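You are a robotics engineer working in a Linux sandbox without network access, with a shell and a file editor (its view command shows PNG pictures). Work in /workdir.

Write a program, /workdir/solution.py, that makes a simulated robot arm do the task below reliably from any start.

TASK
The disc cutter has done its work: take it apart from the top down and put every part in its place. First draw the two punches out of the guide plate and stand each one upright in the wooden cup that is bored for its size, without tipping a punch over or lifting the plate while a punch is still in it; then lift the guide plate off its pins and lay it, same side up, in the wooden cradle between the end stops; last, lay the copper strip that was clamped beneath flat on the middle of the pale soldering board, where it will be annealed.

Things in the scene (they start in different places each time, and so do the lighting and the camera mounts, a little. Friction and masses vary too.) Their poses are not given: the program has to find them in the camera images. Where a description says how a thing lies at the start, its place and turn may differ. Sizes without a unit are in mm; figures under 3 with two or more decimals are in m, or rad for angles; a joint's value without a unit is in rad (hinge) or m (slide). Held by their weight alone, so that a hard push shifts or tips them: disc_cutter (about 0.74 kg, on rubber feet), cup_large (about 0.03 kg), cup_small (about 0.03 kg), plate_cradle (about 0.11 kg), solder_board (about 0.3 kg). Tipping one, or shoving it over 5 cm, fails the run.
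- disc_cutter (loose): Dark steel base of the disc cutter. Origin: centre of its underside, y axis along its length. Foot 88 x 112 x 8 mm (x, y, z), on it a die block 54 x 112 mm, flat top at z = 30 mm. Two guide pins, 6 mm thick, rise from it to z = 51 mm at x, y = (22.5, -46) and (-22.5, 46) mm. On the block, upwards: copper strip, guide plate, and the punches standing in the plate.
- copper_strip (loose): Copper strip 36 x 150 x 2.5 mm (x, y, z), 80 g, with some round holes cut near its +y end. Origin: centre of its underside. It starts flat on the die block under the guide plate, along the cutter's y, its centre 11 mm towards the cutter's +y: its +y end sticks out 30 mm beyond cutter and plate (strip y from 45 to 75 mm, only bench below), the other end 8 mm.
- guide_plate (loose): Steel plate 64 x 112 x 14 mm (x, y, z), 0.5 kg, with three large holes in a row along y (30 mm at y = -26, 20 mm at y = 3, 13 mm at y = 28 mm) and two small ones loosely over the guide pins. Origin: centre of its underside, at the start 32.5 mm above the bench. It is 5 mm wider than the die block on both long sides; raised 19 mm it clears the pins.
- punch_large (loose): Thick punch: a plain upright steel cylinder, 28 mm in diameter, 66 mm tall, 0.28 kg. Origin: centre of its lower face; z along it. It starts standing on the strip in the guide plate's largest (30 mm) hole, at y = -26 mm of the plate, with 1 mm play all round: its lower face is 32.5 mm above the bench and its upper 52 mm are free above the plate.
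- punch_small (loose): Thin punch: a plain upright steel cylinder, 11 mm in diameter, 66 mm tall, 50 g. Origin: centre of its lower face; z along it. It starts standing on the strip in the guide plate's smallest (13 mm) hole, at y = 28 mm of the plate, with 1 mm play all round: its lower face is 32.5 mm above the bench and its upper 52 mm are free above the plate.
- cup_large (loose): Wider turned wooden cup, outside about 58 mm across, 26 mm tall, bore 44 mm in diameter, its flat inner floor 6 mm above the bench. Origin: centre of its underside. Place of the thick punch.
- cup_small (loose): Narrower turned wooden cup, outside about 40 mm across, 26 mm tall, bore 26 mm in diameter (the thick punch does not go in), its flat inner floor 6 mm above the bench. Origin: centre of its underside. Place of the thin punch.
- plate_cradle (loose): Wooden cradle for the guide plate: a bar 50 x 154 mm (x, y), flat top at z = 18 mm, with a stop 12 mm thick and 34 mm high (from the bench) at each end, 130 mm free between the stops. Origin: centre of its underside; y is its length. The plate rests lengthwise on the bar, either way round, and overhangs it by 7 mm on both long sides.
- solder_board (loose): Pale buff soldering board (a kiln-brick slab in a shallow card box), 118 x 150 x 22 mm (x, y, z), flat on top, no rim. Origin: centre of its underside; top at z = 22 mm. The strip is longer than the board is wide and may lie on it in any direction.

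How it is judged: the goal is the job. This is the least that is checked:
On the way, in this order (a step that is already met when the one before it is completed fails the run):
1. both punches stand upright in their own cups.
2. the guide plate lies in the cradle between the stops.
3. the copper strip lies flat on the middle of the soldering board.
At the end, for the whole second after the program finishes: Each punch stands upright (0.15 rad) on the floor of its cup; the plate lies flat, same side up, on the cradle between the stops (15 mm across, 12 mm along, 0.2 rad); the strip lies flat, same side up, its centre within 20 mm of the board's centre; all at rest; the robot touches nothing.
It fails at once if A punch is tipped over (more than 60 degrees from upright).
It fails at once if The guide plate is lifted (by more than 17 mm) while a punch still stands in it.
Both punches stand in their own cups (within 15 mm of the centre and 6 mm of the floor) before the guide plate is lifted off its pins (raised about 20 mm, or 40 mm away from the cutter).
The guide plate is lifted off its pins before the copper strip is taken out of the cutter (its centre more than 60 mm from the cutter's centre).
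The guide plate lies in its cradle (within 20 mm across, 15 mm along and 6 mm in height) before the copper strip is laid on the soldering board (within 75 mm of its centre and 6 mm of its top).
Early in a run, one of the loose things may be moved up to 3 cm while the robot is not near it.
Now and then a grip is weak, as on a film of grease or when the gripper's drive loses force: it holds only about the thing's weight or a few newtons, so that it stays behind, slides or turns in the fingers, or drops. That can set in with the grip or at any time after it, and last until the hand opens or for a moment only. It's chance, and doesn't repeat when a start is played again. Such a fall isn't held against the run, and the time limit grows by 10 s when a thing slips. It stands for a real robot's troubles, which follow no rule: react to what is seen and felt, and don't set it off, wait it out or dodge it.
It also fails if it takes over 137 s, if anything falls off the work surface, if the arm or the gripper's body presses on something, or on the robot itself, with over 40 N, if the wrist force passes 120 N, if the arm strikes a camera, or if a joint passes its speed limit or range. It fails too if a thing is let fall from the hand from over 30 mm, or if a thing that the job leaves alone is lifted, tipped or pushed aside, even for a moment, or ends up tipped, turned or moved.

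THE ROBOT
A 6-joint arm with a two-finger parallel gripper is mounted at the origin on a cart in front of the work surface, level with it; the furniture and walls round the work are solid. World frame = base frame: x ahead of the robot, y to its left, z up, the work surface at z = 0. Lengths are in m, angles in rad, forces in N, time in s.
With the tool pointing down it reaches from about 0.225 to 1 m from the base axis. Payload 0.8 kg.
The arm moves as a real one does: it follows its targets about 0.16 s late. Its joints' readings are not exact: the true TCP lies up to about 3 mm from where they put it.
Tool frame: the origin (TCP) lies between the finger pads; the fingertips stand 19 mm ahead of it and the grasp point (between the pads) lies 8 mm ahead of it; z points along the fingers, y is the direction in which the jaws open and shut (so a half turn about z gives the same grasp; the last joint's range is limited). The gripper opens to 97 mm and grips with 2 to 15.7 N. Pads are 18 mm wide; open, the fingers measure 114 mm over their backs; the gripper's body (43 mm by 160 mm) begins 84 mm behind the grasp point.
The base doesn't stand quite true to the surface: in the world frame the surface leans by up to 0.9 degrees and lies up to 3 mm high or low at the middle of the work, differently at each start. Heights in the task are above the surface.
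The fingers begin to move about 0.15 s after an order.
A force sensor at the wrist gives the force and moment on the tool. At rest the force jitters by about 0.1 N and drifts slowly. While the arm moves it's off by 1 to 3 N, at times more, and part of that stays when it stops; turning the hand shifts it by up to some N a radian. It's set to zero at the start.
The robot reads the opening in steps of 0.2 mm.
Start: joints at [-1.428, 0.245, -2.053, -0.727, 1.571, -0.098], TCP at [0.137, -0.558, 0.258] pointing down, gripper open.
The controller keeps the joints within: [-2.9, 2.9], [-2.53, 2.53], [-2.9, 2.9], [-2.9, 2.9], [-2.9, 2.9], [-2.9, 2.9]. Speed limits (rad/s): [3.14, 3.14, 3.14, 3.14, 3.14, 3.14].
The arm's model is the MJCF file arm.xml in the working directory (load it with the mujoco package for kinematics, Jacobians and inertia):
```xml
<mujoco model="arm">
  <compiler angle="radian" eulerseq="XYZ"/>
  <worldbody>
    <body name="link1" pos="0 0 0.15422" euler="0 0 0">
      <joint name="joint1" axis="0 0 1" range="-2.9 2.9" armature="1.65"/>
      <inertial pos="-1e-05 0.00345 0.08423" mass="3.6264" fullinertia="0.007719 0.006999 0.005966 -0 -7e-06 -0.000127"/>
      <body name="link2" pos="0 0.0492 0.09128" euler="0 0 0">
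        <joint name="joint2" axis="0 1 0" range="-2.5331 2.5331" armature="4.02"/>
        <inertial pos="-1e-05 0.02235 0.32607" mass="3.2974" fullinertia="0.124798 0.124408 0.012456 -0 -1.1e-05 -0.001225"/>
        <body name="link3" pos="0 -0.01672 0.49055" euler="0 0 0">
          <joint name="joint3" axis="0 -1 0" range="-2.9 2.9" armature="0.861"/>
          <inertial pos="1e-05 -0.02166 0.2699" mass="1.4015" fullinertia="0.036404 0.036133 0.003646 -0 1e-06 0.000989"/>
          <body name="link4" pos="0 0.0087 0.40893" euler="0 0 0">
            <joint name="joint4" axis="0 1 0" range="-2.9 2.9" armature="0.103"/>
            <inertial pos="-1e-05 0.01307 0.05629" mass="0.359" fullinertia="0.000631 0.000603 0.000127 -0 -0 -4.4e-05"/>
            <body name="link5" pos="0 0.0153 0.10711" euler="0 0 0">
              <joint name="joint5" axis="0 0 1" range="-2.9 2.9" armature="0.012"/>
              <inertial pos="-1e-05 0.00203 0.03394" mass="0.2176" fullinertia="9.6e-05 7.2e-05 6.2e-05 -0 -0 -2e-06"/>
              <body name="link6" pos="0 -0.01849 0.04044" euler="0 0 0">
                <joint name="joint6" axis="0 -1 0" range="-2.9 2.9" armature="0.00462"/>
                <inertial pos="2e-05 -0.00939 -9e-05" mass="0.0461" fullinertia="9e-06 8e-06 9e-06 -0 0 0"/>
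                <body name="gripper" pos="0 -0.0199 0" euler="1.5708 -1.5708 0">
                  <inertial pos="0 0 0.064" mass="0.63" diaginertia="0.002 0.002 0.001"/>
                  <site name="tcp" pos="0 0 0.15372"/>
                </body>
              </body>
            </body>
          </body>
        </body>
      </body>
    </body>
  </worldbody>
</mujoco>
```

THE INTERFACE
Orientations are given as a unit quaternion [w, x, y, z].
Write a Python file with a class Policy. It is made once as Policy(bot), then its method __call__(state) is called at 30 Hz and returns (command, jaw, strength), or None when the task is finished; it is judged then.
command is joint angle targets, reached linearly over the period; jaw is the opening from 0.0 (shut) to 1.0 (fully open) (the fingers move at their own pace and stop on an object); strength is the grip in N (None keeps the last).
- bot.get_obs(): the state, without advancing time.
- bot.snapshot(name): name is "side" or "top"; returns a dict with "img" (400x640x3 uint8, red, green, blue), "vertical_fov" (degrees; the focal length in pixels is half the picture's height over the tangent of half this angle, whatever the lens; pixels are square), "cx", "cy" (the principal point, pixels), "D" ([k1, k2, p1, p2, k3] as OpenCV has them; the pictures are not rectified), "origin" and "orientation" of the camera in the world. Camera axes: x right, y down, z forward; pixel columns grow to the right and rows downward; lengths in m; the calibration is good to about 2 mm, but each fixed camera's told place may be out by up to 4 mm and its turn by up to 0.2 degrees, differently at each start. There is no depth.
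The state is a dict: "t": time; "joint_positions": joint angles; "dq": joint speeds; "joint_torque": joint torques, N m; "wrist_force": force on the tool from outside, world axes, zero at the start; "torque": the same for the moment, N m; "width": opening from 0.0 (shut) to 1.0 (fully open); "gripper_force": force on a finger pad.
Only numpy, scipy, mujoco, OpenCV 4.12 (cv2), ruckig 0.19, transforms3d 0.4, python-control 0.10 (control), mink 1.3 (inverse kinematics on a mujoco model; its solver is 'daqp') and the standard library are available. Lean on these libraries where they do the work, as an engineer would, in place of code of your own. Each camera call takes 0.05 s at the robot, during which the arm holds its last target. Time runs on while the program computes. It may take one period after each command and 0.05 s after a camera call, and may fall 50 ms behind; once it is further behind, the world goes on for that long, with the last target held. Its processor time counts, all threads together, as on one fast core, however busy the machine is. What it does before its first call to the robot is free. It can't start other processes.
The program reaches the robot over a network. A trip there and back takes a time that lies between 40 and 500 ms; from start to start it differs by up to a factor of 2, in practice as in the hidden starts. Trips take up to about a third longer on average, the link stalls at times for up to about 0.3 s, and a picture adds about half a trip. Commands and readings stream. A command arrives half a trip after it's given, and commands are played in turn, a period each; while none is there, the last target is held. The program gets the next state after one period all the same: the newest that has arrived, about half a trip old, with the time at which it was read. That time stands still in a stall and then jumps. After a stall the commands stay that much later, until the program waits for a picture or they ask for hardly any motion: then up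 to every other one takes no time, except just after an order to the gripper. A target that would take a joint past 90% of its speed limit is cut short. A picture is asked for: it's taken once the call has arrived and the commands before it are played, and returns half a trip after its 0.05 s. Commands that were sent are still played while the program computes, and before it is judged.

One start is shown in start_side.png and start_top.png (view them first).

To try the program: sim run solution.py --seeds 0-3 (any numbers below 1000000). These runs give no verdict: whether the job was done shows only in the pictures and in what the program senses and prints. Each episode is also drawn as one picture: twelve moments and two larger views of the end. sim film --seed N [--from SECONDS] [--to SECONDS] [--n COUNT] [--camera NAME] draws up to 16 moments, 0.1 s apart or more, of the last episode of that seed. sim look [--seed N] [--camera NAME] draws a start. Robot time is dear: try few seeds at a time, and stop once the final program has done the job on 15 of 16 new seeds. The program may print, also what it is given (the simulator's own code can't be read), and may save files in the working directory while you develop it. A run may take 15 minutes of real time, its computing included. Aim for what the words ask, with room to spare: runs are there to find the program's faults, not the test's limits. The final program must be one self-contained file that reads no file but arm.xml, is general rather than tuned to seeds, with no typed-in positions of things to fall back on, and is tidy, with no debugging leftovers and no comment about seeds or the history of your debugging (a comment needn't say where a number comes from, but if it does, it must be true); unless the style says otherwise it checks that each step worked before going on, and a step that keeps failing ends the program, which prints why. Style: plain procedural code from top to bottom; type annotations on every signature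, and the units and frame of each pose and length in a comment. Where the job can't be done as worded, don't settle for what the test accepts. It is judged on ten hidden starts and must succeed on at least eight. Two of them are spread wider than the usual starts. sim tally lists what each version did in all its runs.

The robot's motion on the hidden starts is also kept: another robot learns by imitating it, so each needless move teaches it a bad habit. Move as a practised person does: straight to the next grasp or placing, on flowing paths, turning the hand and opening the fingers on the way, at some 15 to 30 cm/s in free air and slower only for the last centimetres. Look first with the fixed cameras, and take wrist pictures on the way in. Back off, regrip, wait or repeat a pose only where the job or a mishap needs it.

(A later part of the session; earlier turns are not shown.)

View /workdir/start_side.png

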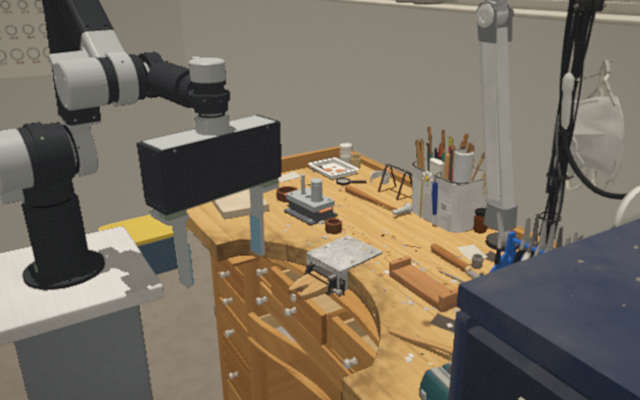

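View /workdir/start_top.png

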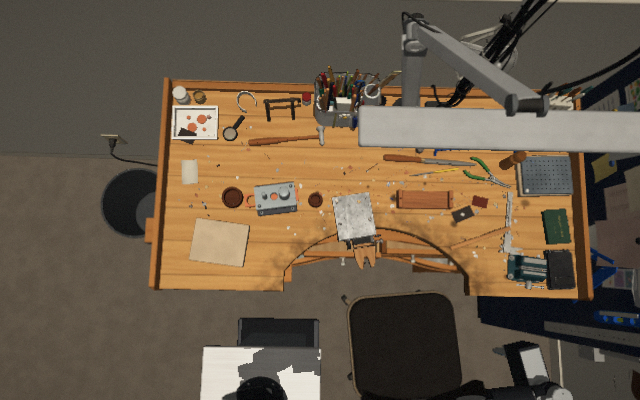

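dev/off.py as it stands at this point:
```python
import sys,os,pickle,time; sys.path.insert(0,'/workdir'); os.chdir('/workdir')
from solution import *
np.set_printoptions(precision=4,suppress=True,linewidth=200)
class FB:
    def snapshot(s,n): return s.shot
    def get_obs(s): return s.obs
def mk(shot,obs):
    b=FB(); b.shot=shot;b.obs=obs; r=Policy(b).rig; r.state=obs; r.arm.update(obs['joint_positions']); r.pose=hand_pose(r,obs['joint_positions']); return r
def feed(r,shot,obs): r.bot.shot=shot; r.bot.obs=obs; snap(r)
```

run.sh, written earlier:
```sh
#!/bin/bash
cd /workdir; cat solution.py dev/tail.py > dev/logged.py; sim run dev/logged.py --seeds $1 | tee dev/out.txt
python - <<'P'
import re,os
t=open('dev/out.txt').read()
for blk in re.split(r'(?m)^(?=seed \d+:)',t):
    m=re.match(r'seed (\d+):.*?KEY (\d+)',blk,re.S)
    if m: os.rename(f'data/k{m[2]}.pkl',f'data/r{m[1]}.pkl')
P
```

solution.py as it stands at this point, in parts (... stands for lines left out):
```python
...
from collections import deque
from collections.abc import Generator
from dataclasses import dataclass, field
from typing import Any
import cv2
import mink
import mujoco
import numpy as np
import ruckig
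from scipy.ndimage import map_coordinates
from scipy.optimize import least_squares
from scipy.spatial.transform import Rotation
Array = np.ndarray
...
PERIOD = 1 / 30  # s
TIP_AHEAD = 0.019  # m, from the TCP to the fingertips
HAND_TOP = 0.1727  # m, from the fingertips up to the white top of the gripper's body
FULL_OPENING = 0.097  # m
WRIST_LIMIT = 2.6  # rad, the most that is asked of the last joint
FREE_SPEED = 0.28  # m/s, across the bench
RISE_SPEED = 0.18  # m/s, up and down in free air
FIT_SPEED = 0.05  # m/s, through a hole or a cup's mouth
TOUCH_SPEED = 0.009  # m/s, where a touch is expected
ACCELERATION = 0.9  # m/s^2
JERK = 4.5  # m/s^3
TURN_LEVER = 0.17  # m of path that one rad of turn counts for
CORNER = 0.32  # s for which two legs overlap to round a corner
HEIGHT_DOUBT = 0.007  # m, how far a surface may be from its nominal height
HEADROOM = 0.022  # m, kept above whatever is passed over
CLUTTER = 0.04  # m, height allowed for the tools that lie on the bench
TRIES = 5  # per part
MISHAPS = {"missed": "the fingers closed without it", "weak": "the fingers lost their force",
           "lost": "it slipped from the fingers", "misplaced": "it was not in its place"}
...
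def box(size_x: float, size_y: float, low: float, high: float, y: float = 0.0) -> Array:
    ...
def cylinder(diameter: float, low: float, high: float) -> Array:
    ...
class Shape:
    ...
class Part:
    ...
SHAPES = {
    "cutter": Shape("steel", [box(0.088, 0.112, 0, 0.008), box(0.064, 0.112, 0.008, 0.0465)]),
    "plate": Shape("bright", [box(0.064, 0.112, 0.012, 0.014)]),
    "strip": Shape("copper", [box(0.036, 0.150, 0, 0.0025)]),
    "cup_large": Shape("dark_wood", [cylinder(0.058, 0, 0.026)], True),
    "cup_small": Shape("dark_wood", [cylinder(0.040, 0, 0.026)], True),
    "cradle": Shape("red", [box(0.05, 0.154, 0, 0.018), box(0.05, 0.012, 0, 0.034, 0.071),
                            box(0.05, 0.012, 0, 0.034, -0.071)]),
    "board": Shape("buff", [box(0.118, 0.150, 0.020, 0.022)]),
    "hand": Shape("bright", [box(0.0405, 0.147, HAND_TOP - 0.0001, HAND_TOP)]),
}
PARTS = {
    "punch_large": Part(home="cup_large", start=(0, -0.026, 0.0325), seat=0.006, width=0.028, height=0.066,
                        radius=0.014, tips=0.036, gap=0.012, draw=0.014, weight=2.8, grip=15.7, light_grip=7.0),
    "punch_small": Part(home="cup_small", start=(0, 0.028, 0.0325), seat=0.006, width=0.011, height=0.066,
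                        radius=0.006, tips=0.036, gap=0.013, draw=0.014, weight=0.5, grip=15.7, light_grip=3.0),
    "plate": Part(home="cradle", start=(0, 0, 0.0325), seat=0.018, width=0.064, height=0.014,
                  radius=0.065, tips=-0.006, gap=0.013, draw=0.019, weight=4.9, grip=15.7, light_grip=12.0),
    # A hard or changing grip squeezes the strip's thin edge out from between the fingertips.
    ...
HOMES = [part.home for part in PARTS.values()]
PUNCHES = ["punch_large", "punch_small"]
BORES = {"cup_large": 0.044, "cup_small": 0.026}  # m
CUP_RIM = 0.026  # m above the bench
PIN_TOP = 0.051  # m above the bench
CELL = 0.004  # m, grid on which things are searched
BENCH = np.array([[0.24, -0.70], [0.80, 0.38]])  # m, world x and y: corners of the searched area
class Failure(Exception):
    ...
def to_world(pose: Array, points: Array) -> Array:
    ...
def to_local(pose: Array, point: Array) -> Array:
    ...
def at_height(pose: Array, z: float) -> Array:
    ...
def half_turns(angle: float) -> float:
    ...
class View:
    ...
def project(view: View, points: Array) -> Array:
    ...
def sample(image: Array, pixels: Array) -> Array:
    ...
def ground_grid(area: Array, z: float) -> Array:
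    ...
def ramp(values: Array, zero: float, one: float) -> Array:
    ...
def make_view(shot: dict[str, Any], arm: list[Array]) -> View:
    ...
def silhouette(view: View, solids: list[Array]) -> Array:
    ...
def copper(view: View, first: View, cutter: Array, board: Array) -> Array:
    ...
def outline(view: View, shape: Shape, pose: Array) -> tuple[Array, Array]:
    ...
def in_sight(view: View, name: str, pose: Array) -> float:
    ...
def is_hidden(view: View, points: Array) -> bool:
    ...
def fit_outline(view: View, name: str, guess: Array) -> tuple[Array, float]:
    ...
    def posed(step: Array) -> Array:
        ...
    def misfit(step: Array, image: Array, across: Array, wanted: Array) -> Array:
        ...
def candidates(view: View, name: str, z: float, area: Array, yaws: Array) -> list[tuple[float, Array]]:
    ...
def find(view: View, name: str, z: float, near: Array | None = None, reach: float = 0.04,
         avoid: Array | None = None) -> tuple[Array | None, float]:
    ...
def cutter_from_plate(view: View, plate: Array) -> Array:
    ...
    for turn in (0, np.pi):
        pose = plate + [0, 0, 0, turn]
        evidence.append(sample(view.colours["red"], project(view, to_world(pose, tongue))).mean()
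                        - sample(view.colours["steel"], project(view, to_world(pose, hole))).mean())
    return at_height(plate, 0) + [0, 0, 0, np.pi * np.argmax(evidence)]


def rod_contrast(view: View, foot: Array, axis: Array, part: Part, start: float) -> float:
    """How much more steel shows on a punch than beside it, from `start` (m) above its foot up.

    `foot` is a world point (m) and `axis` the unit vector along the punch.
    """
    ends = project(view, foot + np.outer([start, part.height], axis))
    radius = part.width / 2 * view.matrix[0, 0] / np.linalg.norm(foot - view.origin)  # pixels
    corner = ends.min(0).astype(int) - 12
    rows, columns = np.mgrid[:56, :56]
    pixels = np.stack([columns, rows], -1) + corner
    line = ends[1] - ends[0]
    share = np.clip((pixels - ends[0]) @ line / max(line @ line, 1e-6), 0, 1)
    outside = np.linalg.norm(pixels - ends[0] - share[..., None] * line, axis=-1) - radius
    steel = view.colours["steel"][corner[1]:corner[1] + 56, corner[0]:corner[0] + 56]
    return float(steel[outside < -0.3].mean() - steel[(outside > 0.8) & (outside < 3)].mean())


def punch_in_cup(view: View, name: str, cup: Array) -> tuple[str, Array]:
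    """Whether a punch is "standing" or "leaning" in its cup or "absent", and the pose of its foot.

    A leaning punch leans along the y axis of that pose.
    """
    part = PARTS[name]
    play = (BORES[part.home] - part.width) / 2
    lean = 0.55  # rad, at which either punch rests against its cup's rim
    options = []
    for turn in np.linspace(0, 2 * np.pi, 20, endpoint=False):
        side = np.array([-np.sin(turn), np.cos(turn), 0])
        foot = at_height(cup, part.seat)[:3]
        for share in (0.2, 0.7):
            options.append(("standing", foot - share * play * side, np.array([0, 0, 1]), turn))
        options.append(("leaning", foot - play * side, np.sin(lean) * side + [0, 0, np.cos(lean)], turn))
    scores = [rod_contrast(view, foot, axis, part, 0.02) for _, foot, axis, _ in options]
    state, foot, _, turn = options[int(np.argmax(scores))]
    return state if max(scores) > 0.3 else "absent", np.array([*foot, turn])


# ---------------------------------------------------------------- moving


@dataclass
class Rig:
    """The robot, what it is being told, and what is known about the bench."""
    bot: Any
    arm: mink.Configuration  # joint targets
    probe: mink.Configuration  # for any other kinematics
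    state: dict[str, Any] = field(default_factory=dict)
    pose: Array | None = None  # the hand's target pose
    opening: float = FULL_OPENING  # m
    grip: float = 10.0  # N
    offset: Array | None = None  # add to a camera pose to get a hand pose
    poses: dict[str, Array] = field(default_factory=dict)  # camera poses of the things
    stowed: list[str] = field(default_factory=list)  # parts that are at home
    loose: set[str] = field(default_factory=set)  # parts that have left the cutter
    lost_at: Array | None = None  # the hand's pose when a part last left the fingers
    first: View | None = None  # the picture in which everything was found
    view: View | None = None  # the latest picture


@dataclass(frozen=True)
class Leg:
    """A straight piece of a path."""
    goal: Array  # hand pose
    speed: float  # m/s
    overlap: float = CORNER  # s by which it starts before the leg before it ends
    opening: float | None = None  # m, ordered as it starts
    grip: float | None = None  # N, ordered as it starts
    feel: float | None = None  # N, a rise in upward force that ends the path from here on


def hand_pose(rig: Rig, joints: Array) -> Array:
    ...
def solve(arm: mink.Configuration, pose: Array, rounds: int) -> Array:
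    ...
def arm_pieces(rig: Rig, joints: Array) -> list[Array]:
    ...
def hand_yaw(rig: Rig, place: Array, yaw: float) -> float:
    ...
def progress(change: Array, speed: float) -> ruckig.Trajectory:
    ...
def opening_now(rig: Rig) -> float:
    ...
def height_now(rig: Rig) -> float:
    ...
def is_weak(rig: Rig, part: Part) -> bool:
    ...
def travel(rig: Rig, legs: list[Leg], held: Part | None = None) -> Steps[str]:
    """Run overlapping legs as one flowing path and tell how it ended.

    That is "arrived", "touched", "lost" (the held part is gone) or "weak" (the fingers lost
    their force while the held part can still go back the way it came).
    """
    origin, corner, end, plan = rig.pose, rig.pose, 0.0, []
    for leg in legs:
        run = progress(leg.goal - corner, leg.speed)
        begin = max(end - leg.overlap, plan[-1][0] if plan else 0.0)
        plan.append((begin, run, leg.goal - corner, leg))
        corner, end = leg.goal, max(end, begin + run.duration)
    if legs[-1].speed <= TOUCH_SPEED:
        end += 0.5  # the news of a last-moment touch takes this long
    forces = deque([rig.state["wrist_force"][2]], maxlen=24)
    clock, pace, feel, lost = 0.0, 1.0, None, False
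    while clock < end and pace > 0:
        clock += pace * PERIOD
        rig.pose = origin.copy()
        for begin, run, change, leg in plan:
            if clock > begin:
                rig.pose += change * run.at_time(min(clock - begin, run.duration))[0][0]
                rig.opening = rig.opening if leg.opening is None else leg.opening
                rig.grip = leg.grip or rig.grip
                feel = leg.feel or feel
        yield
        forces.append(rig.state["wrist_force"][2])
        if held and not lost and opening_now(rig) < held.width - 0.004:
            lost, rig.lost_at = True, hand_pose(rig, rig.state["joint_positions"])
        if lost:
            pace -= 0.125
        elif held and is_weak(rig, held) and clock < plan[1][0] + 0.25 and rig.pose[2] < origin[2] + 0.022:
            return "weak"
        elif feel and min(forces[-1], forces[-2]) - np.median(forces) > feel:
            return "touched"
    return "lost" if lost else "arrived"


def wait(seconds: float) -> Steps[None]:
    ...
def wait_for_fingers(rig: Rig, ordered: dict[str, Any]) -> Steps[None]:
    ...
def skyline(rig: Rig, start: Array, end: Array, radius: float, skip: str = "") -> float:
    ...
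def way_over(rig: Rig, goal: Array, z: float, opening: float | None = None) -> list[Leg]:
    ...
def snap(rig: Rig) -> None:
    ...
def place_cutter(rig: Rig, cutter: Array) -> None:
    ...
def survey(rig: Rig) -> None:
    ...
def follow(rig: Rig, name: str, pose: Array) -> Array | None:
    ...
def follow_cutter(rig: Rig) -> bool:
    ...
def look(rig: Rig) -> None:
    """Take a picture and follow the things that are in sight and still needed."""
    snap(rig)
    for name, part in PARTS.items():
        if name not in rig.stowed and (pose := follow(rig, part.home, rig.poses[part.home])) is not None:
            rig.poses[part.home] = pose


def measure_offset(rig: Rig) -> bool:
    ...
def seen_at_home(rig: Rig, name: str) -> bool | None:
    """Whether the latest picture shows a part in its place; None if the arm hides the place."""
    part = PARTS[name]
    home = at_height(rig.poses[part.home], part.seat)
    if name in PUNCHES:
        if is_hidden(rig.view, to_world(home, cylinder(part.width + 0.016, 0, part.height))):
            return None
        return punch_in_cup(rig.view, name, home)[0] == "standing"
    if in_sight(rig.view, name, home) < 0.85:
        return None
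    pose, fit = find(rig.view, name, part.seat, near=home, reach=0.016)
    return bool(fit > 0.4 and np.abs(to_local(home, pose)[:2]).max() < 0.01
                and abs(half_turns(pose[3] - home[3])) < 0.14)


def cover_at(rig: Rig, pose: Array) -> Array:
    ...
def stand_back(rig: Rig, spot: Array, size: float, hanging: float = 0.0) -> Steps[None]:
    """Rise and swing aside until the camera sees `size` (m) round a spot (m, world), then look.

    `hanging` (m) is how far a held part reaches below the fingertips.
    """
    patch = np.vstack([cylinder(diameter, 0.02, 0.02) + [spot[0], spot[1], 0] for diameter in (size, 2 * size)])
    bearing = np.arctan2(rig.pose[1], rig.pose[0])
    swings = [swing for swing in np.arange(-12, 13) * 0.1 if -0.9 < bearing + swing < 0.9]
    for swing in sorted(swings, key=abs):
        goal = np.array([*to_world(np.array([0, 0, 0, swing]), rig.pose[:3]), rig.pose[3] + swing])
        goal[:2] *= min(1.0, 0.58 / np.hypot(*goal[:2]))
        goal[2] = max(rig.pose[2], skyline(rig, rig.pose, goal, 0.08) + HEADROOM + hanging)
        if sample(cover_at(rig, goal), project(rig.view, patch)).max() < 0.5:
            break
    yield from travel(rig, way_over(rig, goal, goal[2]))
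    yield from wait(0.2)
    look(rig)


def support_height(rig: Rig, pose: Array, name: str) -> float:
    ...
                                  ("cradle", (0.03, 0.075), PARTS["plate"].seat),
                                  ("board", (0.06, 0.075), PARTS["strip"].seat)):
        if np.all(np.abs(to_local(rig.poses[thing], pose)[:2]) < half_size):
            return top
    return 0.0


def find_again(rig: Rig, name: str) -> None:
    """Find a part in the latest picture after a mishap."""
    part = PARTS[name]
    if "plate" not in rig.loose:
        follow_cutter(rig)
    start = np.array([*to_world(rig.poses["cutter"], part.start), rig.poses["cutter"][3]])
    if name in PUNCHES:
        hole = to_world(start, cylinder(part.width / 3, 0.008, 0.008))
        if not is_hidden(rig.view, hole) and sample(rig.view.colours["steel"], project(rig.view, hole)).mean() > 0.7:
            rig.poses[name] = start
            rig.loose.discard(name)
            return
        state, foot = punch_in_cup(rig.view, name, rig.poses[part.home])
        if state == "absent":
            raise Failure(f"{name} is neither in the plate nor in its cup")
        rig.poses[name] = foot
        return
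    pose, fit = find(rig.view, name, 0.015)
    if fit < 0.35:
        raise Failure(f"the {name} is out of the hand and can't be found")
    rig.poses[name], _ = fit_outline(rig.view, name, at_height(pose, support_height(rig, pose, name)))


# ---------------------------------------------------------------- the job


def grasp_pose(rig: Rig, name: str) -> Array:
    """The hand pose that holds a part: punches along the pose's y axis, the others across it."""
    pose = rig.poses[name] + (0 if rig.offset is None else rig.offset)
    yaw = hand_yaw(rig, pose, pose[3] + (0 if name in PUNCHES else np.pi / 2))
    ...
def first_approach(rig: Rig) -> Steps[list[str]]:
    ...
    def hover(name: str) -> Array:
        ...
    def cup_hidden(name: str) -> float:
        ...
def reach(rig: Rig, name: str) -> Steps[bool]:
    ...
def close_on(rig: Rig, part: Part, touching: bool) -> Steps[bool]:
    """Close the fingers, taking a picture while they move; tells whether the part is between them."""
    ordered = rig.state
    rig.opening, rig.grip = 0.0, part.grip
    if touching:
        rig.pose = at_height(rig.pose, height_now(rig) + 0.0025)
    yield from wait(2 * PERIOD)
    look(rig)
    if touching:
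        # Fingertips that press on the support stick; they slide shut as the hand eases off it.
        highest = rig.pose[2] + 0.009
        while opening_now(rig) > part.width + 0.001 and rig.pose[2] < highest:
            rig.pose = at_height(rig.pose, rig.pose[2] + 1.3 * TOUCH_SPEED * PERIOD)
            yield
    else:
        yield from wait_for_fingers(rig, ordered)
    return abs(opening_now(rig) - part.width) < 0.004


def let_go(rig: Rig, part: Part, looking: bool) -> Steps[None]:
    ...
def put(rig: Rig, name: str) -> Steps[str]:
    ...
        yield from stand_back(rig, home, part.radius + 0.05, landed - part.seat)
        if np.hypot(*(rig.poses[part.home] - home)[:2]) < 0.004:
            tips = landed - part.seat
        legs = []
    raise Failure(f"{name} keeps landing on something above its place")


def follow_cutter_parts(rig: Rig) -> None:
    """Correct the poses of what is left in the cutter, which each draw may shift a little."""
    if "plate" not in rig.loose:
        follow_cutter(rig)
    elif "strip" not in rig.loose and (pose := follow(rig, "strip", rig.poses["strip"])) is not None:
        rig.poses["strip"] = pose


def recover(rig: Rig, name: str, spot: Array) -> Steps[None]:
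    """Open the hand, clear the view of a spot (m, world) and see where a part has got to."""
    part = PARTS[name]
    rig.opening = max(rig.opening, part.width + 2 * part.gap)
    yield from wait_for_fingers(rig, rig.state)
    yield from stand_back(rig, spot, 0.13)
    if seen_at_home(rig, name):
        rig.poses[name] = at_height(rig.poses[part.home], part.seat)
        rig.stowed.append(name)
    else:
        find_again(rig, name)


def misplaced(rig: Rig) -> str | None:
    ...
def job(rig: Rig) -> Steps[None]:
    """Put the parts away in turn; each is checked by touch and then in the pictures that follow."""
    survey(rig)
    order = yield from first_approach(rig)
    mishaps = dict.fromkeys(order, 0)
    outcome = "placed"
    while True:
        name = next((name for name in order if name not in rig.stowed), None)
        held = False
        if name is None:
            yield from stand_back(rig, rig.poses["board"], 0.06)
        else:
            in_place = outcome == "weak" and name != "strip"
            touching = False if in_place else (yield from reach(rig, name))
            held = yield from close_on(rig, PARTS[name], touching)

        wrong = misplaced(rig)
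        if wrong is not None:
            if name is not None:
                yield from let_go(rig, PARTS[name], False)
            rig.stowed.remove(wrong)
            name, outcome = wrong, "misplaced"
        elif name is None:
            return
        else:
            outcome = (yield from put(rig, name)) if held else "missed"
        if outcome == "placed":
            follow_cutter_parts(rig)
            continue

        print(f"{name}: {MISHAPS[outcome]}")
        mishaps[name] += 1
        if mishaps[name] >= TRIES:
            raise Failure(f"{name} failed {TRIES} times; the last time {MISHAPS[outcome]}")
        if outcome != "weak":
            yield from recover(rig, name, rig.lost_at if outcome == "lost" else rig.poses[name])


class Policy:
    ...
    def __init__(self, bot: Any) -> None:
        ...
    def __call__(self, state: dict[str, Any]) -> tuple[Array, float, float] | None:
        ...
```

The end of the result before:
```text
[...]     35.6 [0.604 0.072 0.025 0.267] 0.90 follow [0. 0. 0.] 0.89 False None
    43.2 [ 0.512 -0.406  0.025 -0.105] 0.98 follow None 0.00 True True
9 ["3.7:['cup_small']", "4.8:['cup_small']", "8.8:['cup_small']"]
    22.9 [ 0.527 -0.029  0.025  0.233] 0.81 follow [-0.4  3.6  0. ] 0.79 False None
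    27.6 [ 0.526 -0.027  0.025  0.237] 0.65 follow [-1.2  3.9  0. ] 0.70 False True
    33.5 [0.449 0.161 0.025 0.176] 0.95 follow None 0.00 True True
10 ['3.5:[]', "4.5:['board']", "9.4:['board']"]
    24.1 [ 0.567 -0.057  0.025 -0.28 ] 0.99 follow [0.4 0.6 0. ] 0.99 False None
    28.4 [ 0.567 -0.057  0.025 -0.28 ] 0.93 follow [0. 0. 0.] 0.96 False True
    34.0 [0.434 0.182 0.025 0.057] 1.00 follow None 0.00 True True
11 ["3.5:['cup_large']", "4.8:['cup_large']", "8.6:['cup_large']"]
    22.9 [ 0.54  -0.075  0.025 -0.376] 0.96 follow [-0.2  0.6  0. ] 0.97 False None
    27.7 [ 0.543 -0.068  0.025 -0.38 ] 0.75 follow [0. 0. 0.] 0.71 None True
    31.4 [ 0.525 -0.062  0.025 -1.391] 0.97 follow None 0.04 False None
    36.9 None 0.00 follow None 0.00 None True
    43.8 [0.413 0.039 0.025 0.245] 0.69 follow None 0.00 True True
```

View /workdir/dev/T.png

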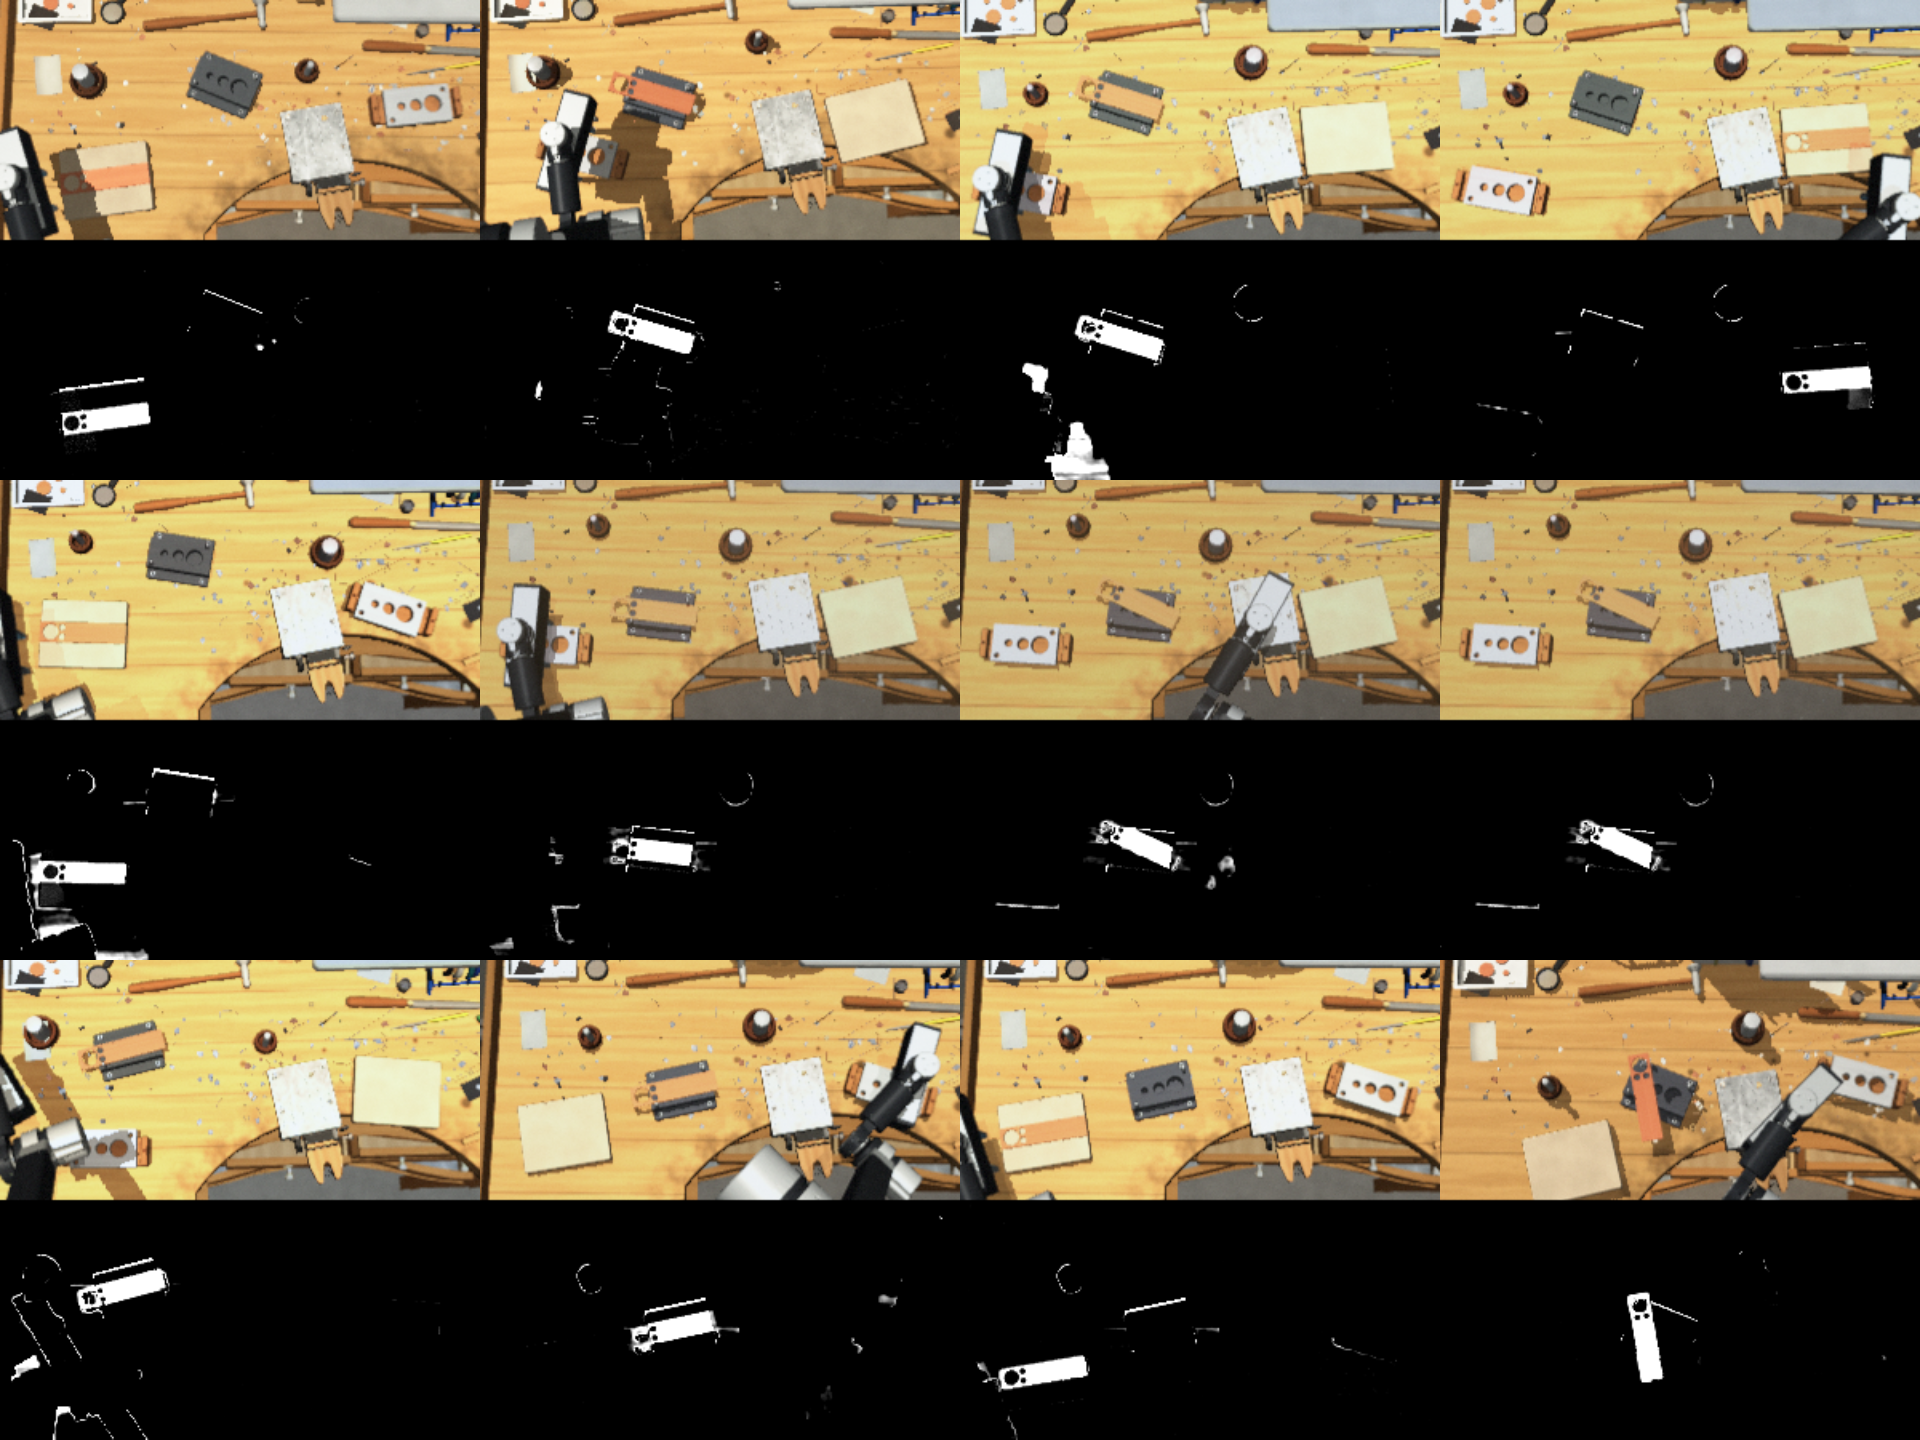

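```bash
cd /workdir/dev; cat > marg.py <<'E'
from off import *
import solution as S, sys
rc=S.rod_contrast; rec=[]
def spy(*a,**k):
    v=rc(*a,**k); rec.append((v,a[2][2]==1)); return v
S.rod_contrast=spy
for s in sys.argv[1:]:
    D=pickle.load(open(f'data/r{s}.pkl','rb')); P=D['pics']; r=mk(P[0]['shot'],P[0]['obs']); survey(r); out={}
    for p in P[3:11]:
        r.poses=p['poses']; feed(r,p['shot'],p['obs'])
        for n in PUNCHES:
            rec.clear(); t=time.process_time(); a=seen_at_home(r,n); t=time.process_time()-t
            if rec: out.setdefault((n[6:],'in' if n in p['stowed'] else 'EMPTY'),[]).append((max(v for v,k in rec if k),max(v for v,k in rec if not k)))
    print(s,' '.join('%s-%s stand %.2f..%.2f lead>=%.2f |'%(*k,min(a for a,b in v),max(a for a,b in v),min(a-b for a,b in v)) for k,v in sorted(out.items())))
E
OMP_NUM_THREADS=1 python marg.py 0 1 2 3 4 5 6 7 8 9 10 11
```

```text
0 large-in stand 0.91..0.93 lead>=0.30 | small-EMPTY stand 0.00..0.00 lead>=-0.19 | small-in stand 0.92..0.93 lead>=0.54 |
1 large-EMPTY stand -0.00..-0.00 lead>=-0.06 | large-in stand 0.85..0.87 lead>=0.31 | small-EMPTY stand 0.52..0.59 lead>=0.10 | small-in stand 0.78..0.78 lead>=0.48 |
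2 large-in stand 0.68..0.68 lead>=0.09 | small-EMPTY stand 0.00..0.03 lead>=0.00 | small-in stand 0.97..0.97 lead>=0.54 |
3 large-in stand 0.95..0.95 lead>=0.38 | small-EMPTY stand 0.16..0.19 lead>=-0.00 | small-in stand 0.76..0.76 lead>=0.36 |
4 large-in stand 0.94..0.95 lead>=0.47 | small-EMPTY stand 0.00..0.00 lead>=-0.09 | small-in stand 0.98..0.98 lead>=0.57 |
5 large-in stand 0.96..0.96 lead>=0.49 | small-EMPTY stand 0.17..0.18 lead>=0.08 | small-in stand 0.97..0.97 lead>=0.49 |
6 large-in stand 0.97..0.98 lead>=0.42 | small-EMPTY stand 0.00..0.00 lead>=-0.00 | small-in stand 0.95..0.97 lead>=0.59 |
7 large-EMPTY stand 0.00..0.00 lead>=-0.00 | large-in stand 0.99..0.99 lead>=0.45 | small-in stand 0.98..0.99 lead>=0.50 |
8 large-in stand 0.81..0.81 lead>=0.32 | small-EMPTY stand 0.00..0.00 lead>=-0.02 | small-in stand 0.99..0.99 lead>=0.61 |
9 large-EMPTY stand 0.00..0.00 lead>=-0.03 | large-in stand 0.96..0.96 lead>=0.41 | small-in stand 0.96..0.97 lead>=0.55 |
10 large-in stand 0.95..0.96 lead>=0.35 | small-EMPTY stand 0.02..0.02 lead>=0.01 | small-in stand 0.94..0.95 lead>=0.58 |
11 large-in stand 0.88..0.89 lead>=0.39 | small-EMPTY stand 0.01..0.02 lead>=-0.08 | small-in stand 0.92..0.93 lead>=0.55 |
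```

```bash
cd /workdir; python - <<'E'
s=open('solution.py').read()
def rep(a,b):
    global s
    assert s.count(a)==1,a
    s=s.replace(a,b)
def between(a,b,new):
    global s
    i=s.index(a); j=s.index(b,i); s=s[:i]+new+s[j:]
between("def rod_contrast","# ---------------------------------------------------------------- moving",'''def rod_contrast(view: View, steel: Array, foot: Array, axis: Array, part: Part, start: float) -> float:
    """How much more of the `steel` image shows on a punch than beside it.

    `foot` is a world point (m), `axis` the unit vector along the punch, and its lowest `start` (m)
    is left out.
    """
    ends = project(view, foot + np.outer([start, part.height], axis))
    radius = part.width / 2 * view.matrix[0, 0] / np.linalg.norm(foot - view.origin)  # pixels
    middle = ends.mean(0).round()
    pixels = np.stack(np.meshgrid(np.arange(-18, 19), np.arange(-18, 19)), -1) + middle
    line = ends[1] - ends[0]
    share = np.clip((pixels - ends[0]) @ line / max(line @ line, 1e-6), 0, 1)
    outside = np.linalg.norm(pixels - ends[0] - share[..., None] * line, axis=-1) - radius
    patch = cv2.getRectSubPix(steel, (37, 37), middle.tolist())
    return float(patch[outside < -0.3].mean() - patch[(outside > 0.8) & (outside < 3)].mean())


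def punch_in_cup(view: View, name: str, cup: Array) -> tuple[str, Array]:
    """Whether a punch is "standing" or "leaning" in its cup or "absent", and the pose of its foot.

    A leaning punch leans along the y axis of that pose.
    """
    part = PARTS[name]
    play = (BORES[part.home] - part.width) / 2
    floor = at_height(cup, part.seat)[:3]
    options = []
    for turn in np.linspace(0, 2 * np.pi, 20, endpoint=False):
        side = np.array([-np.sin(turn), np.cos(turn), 0])
        options += [("standing", floor - share * play * side, UP, turn) for share in (0.2, 0.7)]
        options += [("leaning", floor - play * side, np.sin(LEAN) * side + np.cos(LEAN) * UP, turn)]
    scores = [rod_contrast(view, view.colours["steel"], foot, axis, part, 0.02) - 0.1 * (state == "leaning")
              for state, foot, axis, _ in options]
    state, foot, _, turn = options[int(np.argmax(scores))]
    return state if max(scores) > 0.3 else "absent", np.array([*foot, turn])


def punch_in_plate(view: View, name: str, cutter: Array) -> bool:
    """Whether a punch is seen to fill its hole; an empty hole shows the copper below."""
    part = PARTS[name]
    hole = to_world(cutter, cylinder(part.width / 3, 0.007, 0.007) + part.start)
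    return not is_hidden(view, hole) and bool(sample(view.colours["steel"], project(view, hole)).mean() > 0.75)


def punch_on_bench(view: View, first: View, name: str, near: Array) -> Array | None:
    """The pose of a punch that stands on the bench near a spot (m, world) and wasn't there at first."""
    fresh = view.colours["steel"] * (1 - first.colours["steel"]) * (1 - view.hidden)
    feet = ground_grid(near[:2] + np.array([[-0.1], [0.1]]), 0).reshape(-1, 3)
    feet = feet[sample(fresh, project(view, feet + UP * PARTS[name].height / 2)) > 0.6]
    scores = [rod_contrast(view, fresh, foot, UP, PARTS[name], 0) for foot in feet]
    return np.array([*feet[np.argmax(scores)], 0]) if scores and max(scores) > 0.7 else None


''')
rep('''CUP_RIM =''','''LEAN = 0.55  # rad, at which either punch can rest against its cup's rim
CUP_RIM =''')
rep('''TRIES = 5''','''UP = np.array([0.0, 0.0, 1.0])
TRIES = 5''')
rep('''    feel: float | None = None  # N, a rise in upward force that ends the path from here on
''','''    feel: float | None = None  # N, a rise in upward force that ends the path from here on
    undo: float = 0.0  # m of the path's first rise within which a weak grip ends it
''')
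rep("clock < plan[1][0] + 0.25 and rig.pose[2] < origin[2] + 0.022:","np.linalg.norm((rig.pose - origin)[:3]) < legs[0].undo:")
rep('''    lost_at: Array''','''    shifted: bool = False  # whether a thing has been seen to move by itself
    lost_at: Array''')
rep('''            rig.poses[part.home] = pose
''','''            rig.shifted |= bool(np.hypot(*(pose - rig.poses[part.home])[:2]) > 0.008)
            rig.poses[part.home] = pose
''')
rep('''    if name in PUNCHES:
        if is_hidden''','''    if name in PUNCHES:
        if "plate" not in rig.loose and punch_in_plate(rig.view, name, rig.poses["cutter"]):
            return False
        if is_hidden''')
rep("in_sight(rig.view, name, home) < 0.85","in_sight(rig.view, name, home) < 0.6")
rep("max(rig.pose[2], skyline(rig, rig.pose, goal, 0.08) + HEADROOM + hanging)","max(rig.pose[2], 0.09, skyline(rig, rig.pose, goal, 0.08) + HEADROOM + hanging)")
between("def find_again","# ---------------------------------------------------------------- the job",'''def find_again(rig: Rig, name: str, spot: Array) -> None:
    """Find a part in the latest picture after a mishap near a spot (m, world)."""
    part, view, cutter = PARTS[name], rig.view, rig.poses["cutter"]
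    start = np.array([*to_world(cutter, part.start), cutter[3]])
    if name not in PUNCHES:
        pose, fit = find(view, name, 0.025)
        if fit < 0.4:
            raise Failure(f"the {name} is out of the hand and can't be found")
        pose, _ = fit_outline(view, name, at_height(pose, support_height(rig, pose, name)))
    elif "plate" not in rig.loose and punch_in_plate(view, name, cutter):
        pose = start
    elif (pose := punch_on_bench(view, rig.first, name, spot)) is None or support_height(rig, pose, name) > 0 \\
            or np.hypot(*(pose - rig.poses[part.home])[:2]) < 0.025:
        state, pose = punch_in_cup(view, name, rig.poses[part.home])
        if state == "absent":
            raise Failure(f"{name} stands neither in the plate, nor in its cup, nor on the bench")
    rig.poses[name] = pose
    if np.hypot(*(pose - start)[:2]) < 0.004 and abs(half_turns(pose[3] - start[3])) < 0.05:
        rig.loose.discard(name)
    else:
        rig.loose.add(name)


''')
rep("while opening_now(rig) > part.width + 0.001 and rig.pose[2] < highest:","while (opening_now(rig) > part.width + 0.001 or is_weak(rig, part)) and rig.pose[2] < highest:")
between("def put(","def follow_cutter_parts",'''def carry(rig: Rig, name: str, goal: Array, sag: float, draw: list[Leg]) -> Steps[str]:
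    """Take a held part through the `draw` legs and over to a hand pose, and feel for the touch there.

    The part may hang up to `sag` (m) lower than it was grasped.
    """
    part = PARTS[name]
    hanging = max(goal[2] - part.seat, 0) + sag
    z = skyline(rig, rig.pose, goal, max(part.radius, 0.025), name) + HEADROOM + hanging
    feel = max(part.weight + 1.5, 2.2)
    return (yield from travel(rig, draw + [
        Leg(at_height(rig.pose, z), RISE_SPEED, 0.2),
        Leg(at_height(goal, z), FREE_SPEED),
        Leg(at_height(goal, goal[2] + sag + 0.022), RISE_SPEED, feel=feel + 2),
        Leg(at_height(goal, goal[2] + sag + HEIGHT_DOUBT), FIT_SPEED, 0.25),
        Leg(at_height(goal, goal[2] - HEIGHT_DOUBT - 0.002), TOUCH_SPEED, 0.1, grip=part.light_grip, feel=feel),
    ], part))


def put(rig: Rig, name: str) -> Steps[str]:
    """Draw a held part clear, carry it home, set it down by touch and let go.

    Ends as "placed", as "lost", or as "weak" with the open fingers round the part where it was.
    """
    part = PARTS[name]
    start = rig.pose
    tips = max(part.tips, -rig.poses[name][2])  # m, fingertips above the part's underside
    draw = [Leg(at_height(start, start[2] + part.draw), FIT_SPEED, undo=0.01)]
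    ending, sag = "arrived", 0.0
    if not rig.shifted and not rig.stowed:
        # This early a cup may still be moved, so check it once more at the top of the lift.
        top = skyline(rig, start, rig.poses[part.home], 0.025, name) + HEADROOM + tips
        ending = yield from travel(rig, draw + [Leg(at_height(start, top), RISE_SPEED, 0.2)], part)
        draw = []
        if ending == "arrived":
            look(rig)

    for _ in range(TRIES):
        home = rig.poses[part.home].copy()
        goal = at_height(home + rig.offset, part.seat + tips)
        goal[3] = rig.pose[3] if name in PUNCHES else hand_yaw(rig, goal, home[3] + np.pi / 2)
        if ending not in ("weak", "lost"):
            ending = yield from carry(rig, name, goal, sag, draw)
        if ending == "weak":
            yield from travel(rig, [Leg(start, FIT_SPEED)])
            yield from let_go(rig, part, False)
            return ending
        rig.loose.add(name)
        if ending == "lost":
            return ending
        landed = height_now(rig)
        rig.pose = at_height(rig.pose, landed + 0.001)
        if landed < goal[2] + sag + HEIGHT_DOUBT + 0.004:
            if name == "strip":  # the fingertips touch too, and would drag the board as they open
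                rig.pose = at_height(rig.pose, landed + 0.005)
                yield from wait(0.13)
            rig.poses[name] = at_height(home, part.seat)
            rig.stowed.append(name)
            yield from let_go(rig, part, name != "strip")
            return "placed"

        # It touched too soon: either its home has been moved, or it has slid down in the fingers.
        print(f"{name}: it touched {1000 * (landed - goal[2]):.0f} mm early")
        rig.grip, draw = part.grip, []
        yield from stand_back(rig, home, part.radius + 0.05, landed - part.seat)
        if np.hypot(*(rig.poses[part.home] - home)[:2]) < 0.004:
            sag = landed - goal[2]
    raise Failure(f"{name} keeps landing on something above its place")


''')
rep('''    if seen_at_home(rig, name):
        rig.poses''','''    if "plate" not in rig.loose and name != "plate":
        follow_cutter(rig)
    if seen_at_home(rig, name):
        rig.poses''')
rep("find_again(rig, name)\n","find_again(rig, name, spot)\n")
rep('rig.poses["board"], 0.06','rig.poses["board"], 0.07')
open('solution.py','w').write(s)
E
cd dev; OMP_NUM_THREADS=1 python - <<'E'
from off import *
for s in range(12):
    D=pickle.load(open(f'data/r{s}.pkl','rb')); P=D['pics']; r=mk(P[0]['shot'],P[0]['obs']); survey(r); out={}; pl=[]
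    for p in P[1:]:
        r.poses=p['poses']; feed(r,p['shot'],p['obs'])
        if 'plate' in p['stowed']: pl.append((round(in_sight(r.view,'plate',at_height(r.poses['cradle'],.018)),1),seen_at_home(r,'plate'))); continue
        for n in PUNCHES:
            part=PARTS[n]; hole=to_world(r.poses['cutter'], cylinder(part.width / 3, 0.007, 0.007) + part.start)
            if not is_hidden(r.view,hole): out.setdefault((n[6:],'out' if n in p['stowed'] else 'IN'),[]).append(round(float(sample(r.view.colours['steel'],project(r.view,hole)).mean()),2))
    print(s,out,pl[:3])
E
cd ..; dev/run.sh 4,6,7,8,11
```

```text
0 {('large', 'out'): [0.0, 0.0], ('small', 'IN'): [1.0], ('small', 'out'): [0.01]} [(0.2, None), (1.0, True), (1.0, True)]
1 {('large', 'IN'): [1.0], ('small', 'IN'): [1.0, 1.0], ('large', 'out'): [0.0, 0.0], ('small', 'out'): [0.0]} [(0.4, None), (0.6, None), (1.0, True)]
2 {('large', 'out'): [0.0, 0.0], ('small', 'IN'): [1.0], ('small', 'out'): [0.06]} [(0.4, None), (0.8, True), (1.0, True)]
3 {('large', 'out'): [0.0, 0.0, 0.0, 0.0, 0.0], ('small', 'IN'): [1.0, 0.99, 1.0, 1.0], ('small', 'out'): [0.0]} [(0.4, None), (1.0, True), (1.0, True)]
4 {('large', 'out'): [0.0, 0.0, 0.0], ('small', 'IN'): [1.0], ('small', 'out'): [0.0]} [(0.4, None), (0.9, True), (1.0, True)]
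5 {('large', 'out'): [0.0, 0.0, 0.0], ('small', 'IN'): [1.0], ('small', 'out'): [0.0]} [(0.4, None), (1.0, True), (1.0, True)]
6 {('large', 'out'): [0.0, 0.0], ('small', 'IN'): [0.98], ('small', 'out'): [0.04]} [(0.4, None), (1.0, True), (1.0, True)]
7 {('large', 'IN'): [1.0], ('small', 'out'): [0.0, 0.0], ('large', 'out'): [0.0]} [(0.4, None), (0.3, None), (0.7, True)]
8 {('large', 'out'): [0.0, 0.0], ('small', 'IN'): [1.0], ('small', 'out'): [0.01]} [(0.4, None), (0.2, None), (0.8, True)]
9 {('large', 'IN'): [1.0], ('small', 'out'): [0.03, 0.0], ('large', 'out'): [0.0]} [(0.3, None), (1.0, True), (1.0, True)]
10 {('large', 'out'): [0.0, 0.0], ('small', 'IN'): [1.0], ('small', 'out'): [0.0]} [(0.2, None), (1.0, True), (1.0, True)]
11 {('large', 'out'): [0.0, 0.0, 0.0], ('small', 'IN'): [1.0], ('small', 'out'): [0.0]} [(0.3, None), (1.0, True), (0.8, True)]
seed 4: ran (34.32 s, 0.53 s of it while the program computed)
  peaks (forces smoothed over 0.04 s; joint_speed as a share of its limit): {'wrist_N': 19.79, 'joint_speed': 0.44}
  printed:
      t=4.7 cup_large moved [-8.8 16.   0.   0. ]
      t=8.8 touched z=42.1 (goal 33.0) w=28.0
      t=15.4 touched z=42.1 (goal 33.0) w=10.9
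      t=22.3 touched z=13.3 (goal 3.0) w=64.2
      t=25.9 touched z=32.8 (goal 20.0) w=46.1
      t=30.5 touched z=26.3 (goal 13.0) w=35.9
    done: every part is in its place
    KEY 3344976 offset [5.1 1.4]
seed 6: ran (41.86 s, 0.38 s of it while the program computed)
  peaks (forces smoothed over 0.04 s; joint_speed as a share of its limit): {'wrist_N': 33.87, 'joint_speed': 0.45}
  printed:
      t=4.5 cup_large moved [-18.2  -9.6   0.    0. ]
      t=6.3 lost z=113.9 (goal 33.0) w=0.5
    punch_large: it slipped from the fingers
      t=14.9 touched z=40.8 (goal 33.0) w=28.0
      t=22.1 touched z=41.2 (goal 33.0) w=10.9
      t=29.1 touched z=14.0 (goal 3.0) w=64.2
      t=32.8 touched z=33.7 (goal 20.0) w=46.1
      t=37.5 touched z=24.5 (goal 13.0) w=35.9
    done: every part is in its place
    KEY 3197935 offset [0.8 2.6]
seed 7: ran (35.9 s, 0.39 s of it while the program computed)
  peaks (forces smoothed over 0.04 s; joint_speed as a share of its limit): {'wrist_N': 25.29, 'joint_speed': 0.46}
  printed:
      t=4.9 board moved [22.8  8.   0.   0.5]
      t=8.6 touched z=44.6 (goal 33.0) w=10.9
      t=15.7 touched z=40.9 (goal 33.0) w=28.0
      t=22.9 touched z=12.5 (goal 3.0) w=64.2
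      t=26.4 touched z=33.5 (goal 20.0) w=46.1
      t=31.8 touched z=20.5 (goal 13.0) w=35.7
    done: every part is in its place
    KEY 3132769 offset [0.8 1.8]
seed 8: ran (37.31 s, 0.48 s of it while the program computed)
  peaks (forces smoothed over 0.04 s; joint_speed as a share of its limit): {'wrist_N': 27.43, 'joint_speed': 0.4}
  printed:
      t=5.1 cup_large moved [17.2  4.8  0.   0. ]
      t=9.6 touched z=41.6 (goal 33.0) w=28.0
      t=16.5 touched z=42.5 (goal 33.0) w=10.9
      t=23.6 touched z=13.2 (goal 3.0) w=64.2
      t=27.8 touched z=29.8 (goal 20.0) w=46.1
      t=33.2 touched z=22.6 (goal 13.0) w=35.9
    done: every part is in its place
    KEY 3024705 offset [1.8 3.6]
seed 11: ran (35.38 s, 0.36 s of it while the program computed)
  peaks (forces smoothed over 0.04 s; joint_speed as a share of its limit): {'wrist_N': 30.71, 'joint_speed': 0.41}
  printed:
      t=4.4 cup_large moved [  5.9 -20.8   0.    0. ]
      t=8.3 touched z=43.7 (goal 33.0) w=28.0
      t=15.0 touched z=41.4 (goal 33.0) w=10.9
      t=22.5 touched z=14.7 (goal 3.0) w=64.2
      t=27.4 touched z=27.7 (goal 20.0) w=45.9
      t=31.6 touched z=17.8 (goal 13.0) w=35.7
    done: every part is in its place
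    KEY 2906397 offset [6.  1.9]
seed 4 drawn, picture: /workdir/pics/film_36_4.png
seed 6 drawn, picture: /workdir/pics/film_36_6.png
seed 7 drawn, picture: /workdir/pics/film_36_7.png
seed 8 drawn, picture: /workdir/pics/film_36_8.png
seed 11 drawn, picture: /workdir/pics/film_36_11.png
5 run
```

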